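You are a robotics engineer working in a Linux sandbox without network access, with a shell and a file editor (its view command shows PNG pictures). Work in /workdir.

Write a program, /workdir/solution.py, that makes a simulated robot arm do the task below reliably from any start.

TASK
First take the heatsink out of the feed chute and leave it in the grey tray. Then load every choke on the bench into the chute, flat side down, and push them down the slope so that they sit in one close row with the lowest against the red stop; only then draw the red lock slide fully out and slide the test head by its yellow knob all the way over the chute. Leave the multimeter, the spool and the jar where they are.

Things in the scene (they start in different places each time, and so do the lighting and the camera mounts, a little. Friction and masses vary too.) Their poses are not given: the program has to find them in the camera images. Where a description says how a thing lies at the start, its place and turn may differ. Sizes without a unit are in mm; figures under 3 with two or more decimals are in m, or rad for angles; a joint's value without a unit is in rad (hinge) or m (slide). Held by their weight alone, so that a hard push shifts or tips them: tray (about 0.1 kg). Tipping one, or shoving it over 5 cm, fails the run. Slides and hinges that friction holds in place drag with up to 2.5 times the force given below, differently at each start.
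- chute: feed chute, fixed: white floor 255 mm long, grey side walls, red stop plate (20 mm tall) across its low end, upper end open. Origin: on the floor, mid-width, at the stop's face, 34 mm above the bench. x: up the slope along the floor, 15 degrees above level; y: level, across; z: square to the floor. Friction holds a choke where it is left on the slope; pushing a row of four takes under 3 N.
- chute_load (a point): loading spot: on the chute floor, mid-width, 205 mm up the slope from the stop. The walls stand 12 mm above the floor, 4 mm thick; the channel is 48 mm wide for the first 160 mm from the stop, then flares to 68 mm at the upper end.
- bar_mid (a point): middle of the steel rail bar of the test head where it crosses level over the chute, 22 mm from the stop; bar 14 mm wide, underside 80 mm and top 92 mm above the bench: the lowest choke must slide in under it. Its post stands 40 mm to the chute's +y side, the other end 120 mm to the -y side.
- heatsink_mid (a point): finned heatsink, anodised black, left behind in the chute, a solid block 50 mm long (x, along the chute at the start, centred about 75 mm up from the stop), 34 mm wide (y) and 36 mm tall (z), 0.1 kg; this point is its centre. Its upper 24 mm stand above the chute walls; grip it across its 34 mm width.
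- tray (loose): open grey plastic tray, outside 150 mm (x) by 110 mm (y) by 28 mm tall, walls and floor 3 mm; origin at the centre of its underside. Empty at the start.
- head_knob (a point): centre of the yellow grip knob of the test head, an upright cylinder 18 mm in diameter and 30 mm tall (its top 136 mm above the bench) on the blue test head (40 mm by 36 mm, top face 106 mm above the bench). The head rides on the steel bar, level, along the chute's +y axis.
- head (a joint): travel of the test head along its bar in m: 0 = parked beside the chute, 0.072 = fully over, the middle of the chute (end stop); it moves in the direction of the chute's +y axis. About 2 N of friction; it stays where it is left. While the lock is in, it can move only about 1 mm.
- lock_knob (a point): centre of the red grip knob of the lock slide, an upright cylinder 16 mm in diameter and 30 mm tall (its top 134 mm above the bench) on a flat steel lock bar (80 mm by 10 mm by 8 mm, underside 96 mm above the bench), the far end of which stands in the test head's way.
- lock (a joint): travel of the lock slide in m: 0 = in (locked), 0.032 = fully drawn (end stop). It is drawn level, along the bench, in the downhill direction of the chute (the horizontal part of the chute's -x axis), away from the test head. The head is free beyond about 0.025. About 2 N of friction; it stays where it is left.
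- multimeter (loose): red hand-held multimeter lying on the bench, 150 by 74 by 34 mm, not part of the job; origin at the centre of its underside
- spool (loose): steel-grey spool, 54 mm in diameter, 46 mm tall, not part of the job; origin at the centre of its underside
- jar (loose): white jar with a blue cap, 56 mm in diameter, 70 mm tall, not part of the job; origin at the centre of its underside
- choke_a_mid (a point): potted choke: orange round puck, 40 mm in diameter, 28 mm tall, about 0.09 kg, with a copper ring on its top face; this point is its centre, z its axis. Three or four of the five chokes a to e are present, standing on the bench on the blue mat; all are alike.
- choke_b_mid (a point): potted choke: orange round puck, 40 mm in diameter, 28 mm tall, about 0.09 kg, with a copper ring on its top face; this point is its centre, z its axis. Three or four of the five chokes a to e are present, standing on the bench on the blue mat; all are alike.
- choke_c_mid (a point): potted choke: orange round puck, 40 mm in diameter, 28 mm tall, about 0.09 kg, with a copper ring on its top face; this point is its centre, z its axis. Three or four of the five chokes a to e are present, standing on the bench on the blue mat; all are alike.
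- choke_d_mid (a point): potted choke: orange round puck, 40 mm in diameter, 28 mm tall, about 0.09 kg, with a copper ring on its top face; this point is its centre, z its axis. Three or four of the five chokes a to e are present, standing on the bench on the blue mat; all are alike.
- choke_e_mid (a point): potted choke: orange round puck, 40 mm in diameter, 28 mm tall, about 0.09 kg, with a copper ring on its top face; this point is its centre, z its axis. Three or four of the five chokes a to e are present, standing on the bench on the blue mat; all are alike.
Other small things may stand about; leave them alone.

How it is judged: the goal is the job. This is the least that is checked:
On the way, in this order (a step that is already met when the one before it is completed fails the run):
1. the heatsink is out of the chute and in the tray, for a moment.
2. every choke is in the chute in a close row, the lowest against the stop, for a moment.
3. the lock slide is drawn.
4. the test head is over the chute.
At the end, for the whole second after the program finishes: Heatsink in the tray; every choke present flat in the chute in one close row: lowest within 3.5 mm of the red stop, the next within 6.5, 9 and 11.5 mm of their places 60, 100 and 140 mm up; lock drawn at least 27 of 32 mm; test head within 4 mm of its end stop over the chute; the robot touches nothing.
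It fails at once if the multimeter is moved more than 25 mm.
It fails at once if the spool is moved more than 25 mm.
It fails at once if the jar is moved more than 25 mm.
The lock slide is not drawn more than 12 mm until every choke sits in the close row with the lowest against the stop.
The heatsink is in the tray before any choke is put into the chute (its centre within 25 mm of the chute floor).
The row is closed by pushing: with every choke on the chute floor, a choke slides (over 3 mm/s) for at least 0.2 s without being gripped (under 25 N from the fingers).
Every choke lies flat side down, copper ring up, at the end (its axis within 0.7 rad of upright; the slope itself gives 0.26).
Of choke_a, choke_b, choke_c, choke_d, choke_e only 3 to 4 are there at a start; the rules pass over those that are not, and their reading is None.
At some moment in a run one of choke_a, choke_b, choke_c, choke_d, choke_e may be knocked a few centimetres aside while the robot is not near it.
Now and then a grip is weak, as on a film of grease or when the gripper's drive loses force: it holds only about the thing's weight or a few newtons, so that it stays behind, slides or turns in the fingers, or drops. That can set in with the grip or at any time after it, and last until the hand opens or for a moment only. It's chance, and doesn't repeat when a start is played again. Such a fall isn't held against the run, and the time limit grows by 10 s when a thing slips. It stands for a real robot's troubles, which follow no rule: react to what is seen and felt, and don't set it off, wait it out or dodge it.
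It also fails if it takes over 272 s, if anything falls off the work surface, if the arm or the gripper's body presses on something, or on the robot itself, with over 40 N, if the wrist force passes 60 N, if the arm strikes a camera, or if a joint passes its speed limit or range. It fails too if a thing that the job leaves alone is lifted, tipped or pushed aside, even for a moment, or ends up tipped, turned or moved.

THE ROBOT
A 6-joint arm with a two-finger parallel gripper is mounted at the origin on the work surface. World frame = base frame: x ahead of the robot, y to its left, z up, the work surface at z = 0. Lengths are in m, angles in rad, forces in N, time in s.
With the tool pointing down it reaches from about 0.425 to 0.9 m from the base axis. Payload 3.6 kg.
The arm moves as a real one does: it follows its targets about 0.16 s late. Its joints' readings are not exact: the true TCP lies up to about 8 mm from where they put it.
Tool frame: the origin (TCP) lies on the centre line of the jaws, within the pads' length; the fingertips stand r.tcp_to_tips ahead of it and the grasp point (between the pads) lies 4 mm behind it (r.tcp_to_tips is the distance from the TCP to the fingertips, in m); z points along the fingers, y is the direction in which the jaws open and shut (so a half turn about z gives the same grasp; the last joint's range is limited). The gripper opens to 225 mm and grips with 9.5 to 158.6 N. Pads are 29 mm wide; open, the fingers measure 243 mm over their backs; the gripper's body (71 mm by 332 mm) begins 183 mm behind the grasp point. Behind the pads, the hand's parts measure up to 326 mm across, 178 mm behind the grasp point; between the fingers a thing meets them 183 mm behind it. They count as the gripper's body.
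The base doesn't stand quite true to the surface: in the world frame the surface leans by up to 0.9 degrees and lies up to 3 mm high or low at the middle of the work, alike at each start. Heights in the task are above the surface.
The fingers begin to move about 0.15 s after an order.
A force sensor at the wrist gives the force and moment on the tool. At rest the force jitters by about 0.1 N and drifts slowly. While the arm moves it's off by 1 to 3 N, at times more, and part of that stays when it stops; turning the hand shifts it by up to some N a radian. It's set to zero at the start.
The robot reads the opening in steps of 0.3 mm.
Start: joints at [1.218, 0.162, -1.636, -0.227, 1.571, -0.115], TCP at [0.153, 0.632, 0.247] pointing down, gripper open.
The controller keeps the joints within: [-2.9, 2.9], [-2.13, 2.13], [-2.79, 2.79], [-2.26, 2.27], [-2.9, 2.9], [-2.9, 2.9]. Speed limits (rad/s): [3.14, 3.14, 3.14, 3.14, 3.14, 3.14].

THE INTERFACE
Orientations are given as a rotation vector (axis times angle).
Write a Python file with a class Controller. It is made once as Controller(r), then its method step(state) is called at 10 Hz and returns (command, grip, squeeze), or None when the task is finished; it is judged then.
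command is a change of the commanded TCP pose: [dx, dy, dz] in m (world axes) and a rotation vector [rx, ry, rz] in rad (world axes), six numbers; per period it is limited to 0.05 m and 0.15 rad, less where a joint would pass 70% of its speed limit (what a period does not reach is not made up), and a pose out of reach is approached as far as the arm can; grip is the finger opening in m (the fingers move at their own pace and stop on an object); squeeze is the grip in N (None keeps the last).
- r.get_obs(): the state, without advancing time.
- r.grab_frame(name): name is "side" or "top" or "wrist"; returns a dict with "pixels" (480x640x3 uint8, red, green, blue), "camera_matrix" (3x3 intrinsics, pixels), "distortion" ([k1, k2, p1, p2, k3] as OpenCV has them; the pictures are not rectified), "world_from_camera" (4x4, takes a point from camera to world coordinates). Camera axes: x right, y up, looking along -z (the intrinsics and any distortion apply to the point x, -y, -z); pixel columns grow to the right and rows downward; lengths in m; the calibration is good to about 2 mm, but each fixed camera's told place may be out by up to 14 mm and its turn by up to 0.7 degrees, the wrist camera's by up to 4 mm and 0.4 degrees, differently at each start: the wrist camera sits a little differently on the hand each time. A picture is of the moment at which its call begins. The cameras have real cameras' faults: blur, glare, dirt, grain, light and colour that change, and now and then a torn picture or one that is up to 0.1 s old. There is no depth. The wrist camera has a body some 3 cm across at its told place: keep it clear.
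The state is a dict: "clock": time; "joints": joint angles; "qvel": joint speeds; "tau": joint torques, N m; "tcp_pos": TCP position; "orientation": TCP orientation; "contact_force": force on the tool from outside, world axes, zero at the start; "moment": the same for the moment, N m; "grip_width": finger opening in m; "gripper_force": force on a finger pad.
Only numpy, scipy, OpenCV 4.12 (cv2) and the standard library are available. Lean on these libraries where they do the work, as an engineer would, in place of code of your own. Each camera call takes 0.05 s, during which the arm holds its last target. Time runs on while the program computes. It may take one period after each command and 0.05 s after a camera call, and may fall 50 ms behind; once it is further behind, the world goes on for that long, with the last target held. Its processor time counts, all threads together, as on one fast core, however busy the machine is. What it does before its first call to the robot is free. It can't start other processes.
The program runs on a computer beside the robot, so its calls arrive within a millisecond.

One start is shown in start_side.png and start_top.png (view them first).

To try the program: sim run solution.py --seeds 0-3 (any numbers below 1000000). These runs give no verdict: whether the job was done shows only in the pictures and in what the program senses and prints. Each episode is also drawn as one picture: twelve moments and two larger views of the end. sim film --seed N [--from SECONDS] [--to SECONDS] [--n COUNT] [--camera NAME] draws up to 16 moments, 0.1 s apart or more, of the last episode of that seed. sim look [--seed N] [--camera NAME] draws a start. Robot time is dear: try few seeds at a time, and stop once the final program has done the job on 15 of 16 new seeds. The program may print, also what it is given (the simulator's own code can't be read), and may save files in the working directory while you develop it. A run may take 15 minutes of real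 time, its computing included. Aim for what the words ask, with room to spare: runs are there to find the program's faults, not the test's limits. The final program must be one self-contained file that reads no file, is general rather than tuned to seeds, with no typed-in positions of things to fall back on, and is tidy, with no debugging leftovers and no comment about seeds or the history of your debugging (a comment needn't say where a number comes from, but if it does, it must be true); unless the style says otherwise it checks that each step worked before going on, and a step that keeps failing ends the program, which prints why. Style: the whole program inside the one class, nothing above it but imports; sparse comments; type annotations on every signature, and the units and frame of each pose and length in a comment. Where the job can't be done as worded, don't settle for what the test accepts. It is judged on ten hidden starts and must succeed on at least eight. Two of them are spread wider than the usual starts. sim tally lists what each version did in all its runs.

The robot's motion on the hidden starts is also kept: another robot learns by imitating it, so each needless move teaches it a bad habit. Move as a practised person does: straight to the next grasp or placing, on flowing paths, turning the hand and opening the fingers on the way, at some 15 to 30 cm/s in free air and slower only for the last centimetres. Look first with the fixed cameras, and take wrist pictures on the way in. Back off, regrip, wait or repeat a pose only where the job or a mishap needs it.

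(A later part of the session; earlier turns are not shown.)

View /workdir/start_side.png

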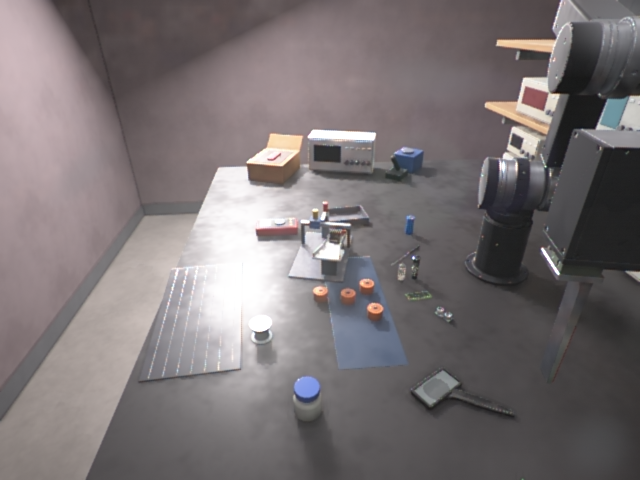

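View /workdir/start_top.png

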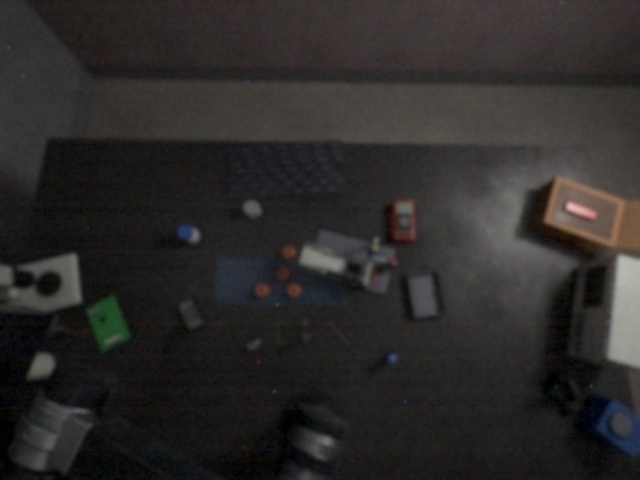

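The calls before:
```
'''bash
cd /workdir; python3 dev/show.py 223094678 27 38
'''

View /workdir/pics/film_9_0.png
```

```text
27.01 cmd  163.4    3.0  112.5 at  164.4    3.0  109.1 F    0.1    0.3   -0.6 w 32.0 g 0.0 cpu 0
27.11 cmd  160.3    2.9  122.5 at  162.9    4.0  113.5 F   -0.1   -0.3    2.7 w 37.2 g 0.0 cpu 0
27.21 cmd  155.9    2.8  136.7 at  162.6    3.5  114.6 F    0.5   -0.8    0.6 w 40.9 g 0.0 cpu 0
27.31 cmd  153.3    2.8  145.3 at  160.9    4.6  118.6 F    0.8    0.3   -2.6 w 52.6 g 0.0 cpu 0
27.41 cmd  152.7    2.8  147.4 at  157.7    4.0  129.7 F   -0.3   -0.0    1.1 w 59.2 g 0.0 cpu 0
27.51 cmd  152.7    2.8  147.4 at  154.8    3.4  139.9 F    0.3   -0.4    2.8 w 59.8 g 0.0 cpu 0
27.61 cmd  151.7    2.7  150.7 at  153.2    3.1  145.2 F   -0.1    0.0    1.9 w 60.1 g 0.0 cpu 0
27.71 cmd  148.6    2.7  160.8 at  152.7    3.2  147.0 F    0.3    0.2    0.3 w 60.1 g 0.0 cpu 0
27.81 cmd  143.2    2.2  174.4 at  151.8    3.4  149.7 F    1.0   -0.3   -1.4 w 57.2 g 0.0 cpu 0
27.91 cmd  129.9   -0.7  182.3 at  149.5    3.3  157.1 F    0.5   -0.8   -1.4 w 45.5 g 0.0 cpu 0
28.01 cmd  107.9   -6.4  184.7 at  145.0    2.4  168.5 F    1.7    0.3    0.9 w 38.9 g 0.0 cpu 0
28.11 cmd   81.1  -13.6  182.6 at  136.5   -0.2  178.7 F    2.5    0.8    1.9 w 38.0 g 0.0 cpu 0
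28.21 cmd   54.4  -21.0  179.0 at  118.6   -4.7  183.7 F    1.3    1.3    0.2 w 38.0 g 0.0 cpu 0
28.31 cmd   27.6  -28.4  175.5 at   94.2  -11.7  186.8 F   -0.2    0.6    2.4 w 38.0 g 0.0 cpu 0
28.41 cmd    0.9  -35.8  171.5 at   68.2  -18.8  185.4 F   -1.1    0.0    2.2 w 38.0 g 0.0 cpu 0
28.51 cmd  -23.1  -42.4  164.9 at   41.9  -23.5  180.6 F   -0.6    1.0   -0.2 w 38.0 g 0.0 cpu 0
28.61 cmd  -41.0  -47.4  151.7 at   15.5  -30.3  176.3 F    0.1   -0.4    0.4 w 38.0 g 0.0 cpu 12 |293 [-0.5 -0.3 -0.4  0.1  1.7 -2.2] 0.89
28.76 cmd  -43.3  -48.0  139.2 at  -15.9  -39.4  169.1 F    0.9    1.9    1.0 w 38.0 g 0.0 cpu 0
28.86 cmd  -43.3  -48.0  131.7 at  -31.6  -47.7  162.8 F   -2.5   -1.6    2.8 w 38.0 g 0.0 cpu 0
28.96 cmd  -43.3  -48.0  126.7 at  -39.9  -51.5  152.6 F   -0.8   -0.7    0.1 w 38.0 g 0.0 cpu 0
29.06 cmd  -43.3  -48.0  122.3 at  -42.3  -51.7  142.5 F    0.0   -0.3    0.4 w 38.0 g 0.0 cpu 0
29.16 cmd  -43.3  -48.0  121.0 at  -42.8  -50.6  134.0 F   -0.1   -0.9   -0.0 w 38.0 g 0.0 cpu 0
29.26 cmd  -43.3  -48.0  121.0 at  -42.9  -49.5  127.5 F    0.1    0.2   -0.6 w 38.0 g 0.0 cpu 0
29.36 cmd  -43.3  -48.0  121.0 at  -42.9  -48.7  123.8 F   -0.0   -0.0   -0.3 w 38.0 g 0.0 cpu 0
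29.46 cmd  -43.5  -48.0  118.6 at  -43.2  -48.5  120.1 F    0.3    0.2    0.1 w 38.0 g 0.0 cpu 15 |293 [-0.4  0.1  2.1 -3.1  3.9  1.8] 0.92
29.61 cmd  -43.5  -48.0  118.6 at  -43.2  -48.3  119.5 F    0.2   -0.1   -0.2 w 29.7 g 0.0 cpu 0
29.71 cmd  -43.5  -48.0  118.6 at  -43.2  -48.3  119.4 F   -0.5  -15.3   -7.4 w 16.9 g 9.9 cpu 0
29.81 cmd  -47.1  -48.0  118.8 at  -43.3  -48.9  119.6 F    2.2  -15.2   -7.9 w 15.4 g 20.0 cpu 0
29.91 cmd  -55.7  -48.0  119.4 at  -43.3  -48.9  119.6 F    5.2  -15.3   -8.1 w 15.4 g 20.0 cpu 0
30.01 cmd  -64.7  -48.0  120.1 at  -45.5  -48.9  119.6 F    5.8  -18.0   -7.7 w 15.4 g 20.0 cpu 0
30.11 cmd  -70.6  -48.0  120.5 at  -51.4  -48.8  119.6 F    4.3  -25.7   -6.7 w 15.4 g 20.0 cpu 0
30.21 cmd  -58.6  -48.7  119.8 at  -58.6  -48.7  119.8 F    3.3  -33.3  -14.0 w 15.4 g 20.0 cpu 0
30.31 cmd  -58.7  -48.5  119.2 at  -64.0  -48.5  119.3 F    0.5  -32.6  -12.5 w 15.4 g 20.0 cpu 18 |293 [ 0.2  0.   0.7 -0.3  1.7  0.1] 0.93
30.46 cmd  -58.7  -48.5  119.2 at  -63.2  -48.3  119.1 F    0.5    0.7   -0.8 w 24.0 g 0.0 cpu 0
30.56 cmd  -58.7  -48.5  122.7 at  -62.2  -48.4  119.1 F   -0.0    0.3   -0.5 w 35.2 g 0.0 cpu 0
30.66 cmd  -58.8  -48.4  133.2 at  -61.2  -48.5  119.1 F    0.1   -0.1   -0.2 w 37.8 g 0.0 cpu 0
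30.76 cmd  -59.0  -48.3  149.6 at  -60.1  -46.7  118.4 F    0.2   -0.3   -1.3 w 38.0 g 0.0 cpu 0
30.86 cmd  -60.2  -48.2  161.6 at  -59.0  -44.3  123.8 F    0.5    1.0   -2.6 w 38.0 g 0.0 cpu 0
30.96 cmd  -64.1  -48.0  161.8 at  -59.1  -45.4  137.7 F   -0.2    0.2    1.6 w 38.0 g 0.0 cpu 11 |293 [ 0.2  0.3  0.9  0.   0.9 -0.5] 0.91
31.11 cmd  -65.2  -48.0  149.9 at  -59.3  -46.5  154.5 F   -0.1   -0.0    2.1 w 38.0 g 0.0 cpu 0
31.21 cmd  -65.2  -48.0  136.7 at  -59.5  -47.0  157.7 F    0.3   -2.5    2.2 w 38.0 g 0.0 cpu 0
31.31 cmd  -65.2  -48.0  128.5 at  -61.6  -49.3  157.5 F    0.5   -0.7    4.3 w 38.0 g 0.0 cpu 12 |293 [ 0.4  0.3  0.5 -0.1  1.6 -1.7] 0.90
31.46 cmd  -65.2  -48.0  123.5 at  -63.3  -50.0  144.3 F    0.3    0.6    0.4 w 38.0 g 0.0 cpu 0
31.56 cmd  -65.2  -48.0  121.0 at  -64.0  -49.4  135.5 F   -0.0   -0.1   -0.1 w 38.0 g 0.0 cpu 0
31.66 cmd  -65.2  -48.0  121.0 at  -64.4  -48.6  128.3 F    0.4   -0.1   -0.8 w 38.0 g 0.0 cpu 0
31.76 cmd  -65.2  -48.0  121.0 at  -64.7  -48.2  123.9 F    0.4    0.3   -0.4 w 38.0 g 0.0 cpu 0
31.86 cmd  -65.4  -47.9  120.7 at  -65.0  -48.1  122.0 F    0.2   -0.1    0.1 w 38.0 g 0.0 cpu 12 |293 [ 0.1  0.1  0.2 -0.9  1.6 -0.2] 0.94
32.01 cmd  -65.4  -47.9  120.7 at  -65.1  -48.1  121.5 F    0.0   -0.0    0.1 w 29.7 g 0.0 cpu 0
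32.11 cmd  -65.4  -47.9  120.7 at  -65.1  -48.2  121.5 F   -0.6  -13.8   -6.5 w 16.9 g 9.0 cpu 0
32.21 cmd  -68.7  -47.9  120.8 at  -65.2  -48.7  121.6 F    2.1  -14.8   -7.5 w 15.4 g 20.0 cpu 0
32.31 cmd  -71.1  -48.0  120.8 at  -65.2  -48.8  121.6 F    4.8  -15.2   -7.2 w 15.4 g 20.0 cpu 1
32.41 cmd  -72.6  -48.0  120.9 at  -66.8  -48.7  121.6 F    4.7  -17.0   -5.7 w 15.4 g 20.0 cpu 0
32.51 cmd  -74.1  -48.0  120.9 at  -69.0  -48.7  121.6 F    4.2  -18.2   -3.6 w 15.4 g 20.0 cpu 0
32.61 cmd  -75.6  -48.0  120.9 at  -70.8  -48.7  121.6 F    3.8  -20.3   -1.5 w 15.4 g 20.0 cpu 0
32.71 cmd  -77.1  -48.0  121.0 at  -72.2  -48.6  121.6 F    4.2  -22.2   -0.1 w 15.4 g 20.0 cpu 0
32.81 cmd  -73.0  -48.7  121.5 at  -73.0  -48.7  121.5 F   10.4  -21.4    2.7 w 15.4 g 20.0 cpu 0
32.91 cmd  -73.0  -48.5  121.4 at  -73.1  -48.5  121.4 F   11.2  -18.8    3.9 w 15.4 g 20.0 cpu 18 |293 [0.1 0.  0.2 0.3 0.8 0.4] 0.93
33.06 cmd  -73.0  -48.5  121.4 at  -73.8  -48.3  121.2 F    1.2    0.7   -0.8 w 23.7 g 0.0 cpu 0
33.16 cmd  -73.1  -48.5  124.9 at  -73.8  -48.3  121.2 F    0.4    0.3   -0.6 w 35.2 g 0.0 cpu 0
33.26 cmd  -73.1  -48.4  135.4 at  -73.8  -48.3  121.3 F    0.3    0.1   -0.2 w 37.8 g 0.0 cpu 0
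33.36 cmd  -72.1  -48.6  149.9 at  -73.4  -46.5  120.4 F   -0.0   -0.4   -2.4 w 38.0 g 0.0 cpu 0
33.46 cmd  -62.7  -50.9  160.2 at  -73.1  -44.6  125.9 F    1.0    0.6   -2.7 w 38.0 g 0.0 cpu 0
33.56 cmd  -43.5  -55.8  165.9 at  -73.1  -46.3  139.1 F   -2.6   -0.2    1.3 w 38.0 g 0.0 cpu 0
33.66 cmd  -17.5  -62.3  167.1 at  -67.3  -48.5  150.8 F   -3.0    0.2    2.0 w 38.0 g 0.0 cpu 0
33.76 cmd    4.5  -67.8  164.0 at  -52.2  -52.7  159.2 F   -2.5   -0.9   -1.3 w 38.0 g 0.0 cpu 0
33.86 cmd   19.7  -71.6  152.6 at  -30.0  -59.5  166.7 F    0.2   -1.1    3.7 w 38.0 g 0.0 cpu 12 |293 [ 0.  -0.1  0.2 -0.7  1.4 -3.4] 0.91
34.01 cmd   21.2  -72.0  140.1 at   -1.1  -66.2  166.1 F    0.4   -1.1    5.3 w 38.0 g 0.0 cpu 0
34.11 cmd   21.2  -72.0  133.0 at   11.9  -68.4  157.9 F    3.0    1.1   -1.4 w 38.0 g 0.0 cpu 0
34.21 cmd   21.2  -72.0  128.0 at   18.6  -74.3  150.3 F    1.5   -1.4    1.4 w 38.0 g 0.0 cpu 0
34.31 cmd   21.2  -72.0  123.9 at   20.5  -73.7  139.8 F    0.5    0.1   -1.2 w 38.0 g 0.0 cpu 0
34.41 cmd   21.2  -72.0  123.0 at   21.0  -73.0  132.4 F    0.2    0.0   -0.3 w 38.0 g 0.0 cpu 0
34.51 cmd   21.2  -72.0  123.0 at   21.1  -72.5  127.3 F    0.2   -0.0   -0.2 w 38.0 g 0.0 cpu 0
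34.61 cmd   21.2  -72.0  123.0 at   21.2  -72.3  124.7 F    0.0    0.1   -0.2 w 38.0 g 0.0 cpu 0
34.71 cmd   21.6  -72.3  123.8 at   21.7  -72.6  124.8 F    0.2   -0.0    0.4 w 38.0 g 0.0 cpu 13 |293 [-0.6 -0.3 -0.9 -0.6  2.  -0.9] 0.94
34.86 cmd   21.6  -72.3  123.8 at   21.7  -72.5  124.6 F    0.4   -0.1    0.2 w 29.7 g 0.0 cpu 0
34.96 cmd   21.6  -68.8  123.8 at   21.8  -72.4  124.5 F    0.0    1.2    1.7 w 17.4 g 20.5 cpu 0
35.06 cmd   21.5  -60.2  123.7 at   21.8  -72.4  124.4 F    0.1    0.3    8.7 w 17.4 g 20.0 cpu 0
35.16 cmd   21.8  -72.1  124.3 at   21.8  -72.1  124.3 F   -0.5   -6.7   21.5 w 17.4 g 20.0 cpu 0
35.26 cmd   21.7  -72.1  124.3 at   21.8  -68.3  124.2 F   -1.4    0.1   24.6 w 17.4 g 20.0 cpu 26 |293 [-0.1 -0.  -0.1 -0.7  0.8  1.3] 0.95
35.41 cmd   21.7  -72.1  124.3 at   21.8  -67.5  121.4 F    0.0    0.9   -2.0 w 25.7 g 0.0 cpu 0
35.51 cmd   21.7  -72.1  127.8 at   21.8  -69.5  122.2 F    0.1   -0.2    0.4 w 36.0 g 0.0 cpu 0
35.61 cmd   21.7  -72.0  138.3 at   21.7  -70.9  123.6 F   -0.1   -0.1    0.3 w 37.8 g 0.0 cpu 0
35.71 cmd   21.7  -71.9  154.4 at   21.7  -70.8  124.6 F    0.1   -0.1   -0.2 w 38.0 g 0.0 cpu 0
35.81 cmd   21.6  -71.1  165.5 at   21.7  -70.1  130.3 F    1.0   -0.1   -2.9 w 38.0 g 0.0 cpu 0
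35.91 cmd   21.3  -68.5  164.3 at   21.5  -70.9  143.6 F   -0.2   -0.4    0.7 w 38.0 g 0.0 cpu 12 |293 [ 0.   0.3  0.5  0.8 -0.1 -0.3] 0.91
36.06 cmd   21.2  -67.9  151.9 at   21.4  -71.1  159.7 F    0.4   -0.8    2.8 w 38.0 g 0.0 cpu 0
36.16 cmd   21.2  -67.8  138.6 at   21.4  -70.3  162.5 F    0.0   -0.0    3.5 w 38.0 g 0.0 cpu 0
36.26 cmd   21.2  -67.8  130.4 at   21.5  -70.4  160.3 F   -0.6    0.8    3.1 w 38.0 g 0.0 cpu 11 |293 [-0.   0.3  0.1  0.3  1.  -0.9] 0.89
36.41 cmd   21.2  -67.8  125.5 at   21.9  -69.7  146.6 F    0.7    0.8   -0.6 w 38.0 g 0.0 cpu 0
36.51 cmd   21.2  -67.8  123.0 at   22.0  -69.1  137.9 F    0.1   -0.7   -0.2 w 38.0 g 0.0 cpu 0
36.61 cmd   21.2  -67.8  123.0 at   22.0  -68.4  130.5 F    0.3    0.0   -0.9 w 38.0 g 0.0 cpu 0
36.71 cmd   21.2  -67.8  123.0 at   22.1  -68.0  126.0 F    0.1    0.0   -0.8 w 38.0 g 0.0 cpu 0
36.81 cmd   21.2  -67.8  123.1 at   21.9  -67.9  124.4 F   -0.0   -0.2   -0.0 w 38.0 g 0.0 cpu 11 |293 [ 0.  -0.  -0.1 -0.   1.  -0.6] 0.91
36.96 cmd   21.2  -67.8  123.1 at   21.8  -67.9  123.9 F    0.3   -0.3    0.2 w 29.7 g 0.0 cpu 0
37.06 cmd   21.2  -64.3  123.1 at   21.7  -67.9  123.8 F    0.3   -1.8   -0.0 w 17.4 g 20.6 cpu 0
37.16 cmd   21.2  -55.6  123.1 at   21.8  -67.9  123.8 F    0.3   -1.6    6.5 w 17.4 g 20.0 cpu 0
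37.26 cmd   21.8  -67.6  123.6 at   21.8  -67.6  123.6 F   -0.2   -6.1   22.2 w 17.4 g 20.0 cpu 0
37.36 cmd   21.7  -67.5  123.6 at   21.7  -63.6  123.5 F   -0.3    0.0   24.4 w 17.4 g 20.0 cpu 29 |293 [-0.1 -0.  -0.1 -0.5  0.3  1.3] 0.91
37.51 cmd   21.7  -67.5  123.6 at   21.8  -62.8  120.7 F   -0.2    0.7   -2.1 w 25.7 g 0.0 cpu 0
37.61 cmd   21.7  -67.5  127.1 at   21.7  -64.7  121.4 F    0.1   -0.2   -0.2 w 36.0 g 0.0 cpu 1
37.71 cmd   21.7  -67.5  137.6 at   21.6  -66.4  123.0 F    0.1   -0.2    0.5 w 37.8 g 0.0 cpu 0
37.81 cmd   21.7  -67.4  153.7 at   21.6  -66.3  124.0 F    0.1    0.1    0.0 w 38.0 g 0.0 cpu 0
37.91 cmd   21.6  -66.6  165.0 at   21.6  -65.6  129.7 F   -0.4    0.1   -2.2 w 38.0 g 0.0 cpu 0
```

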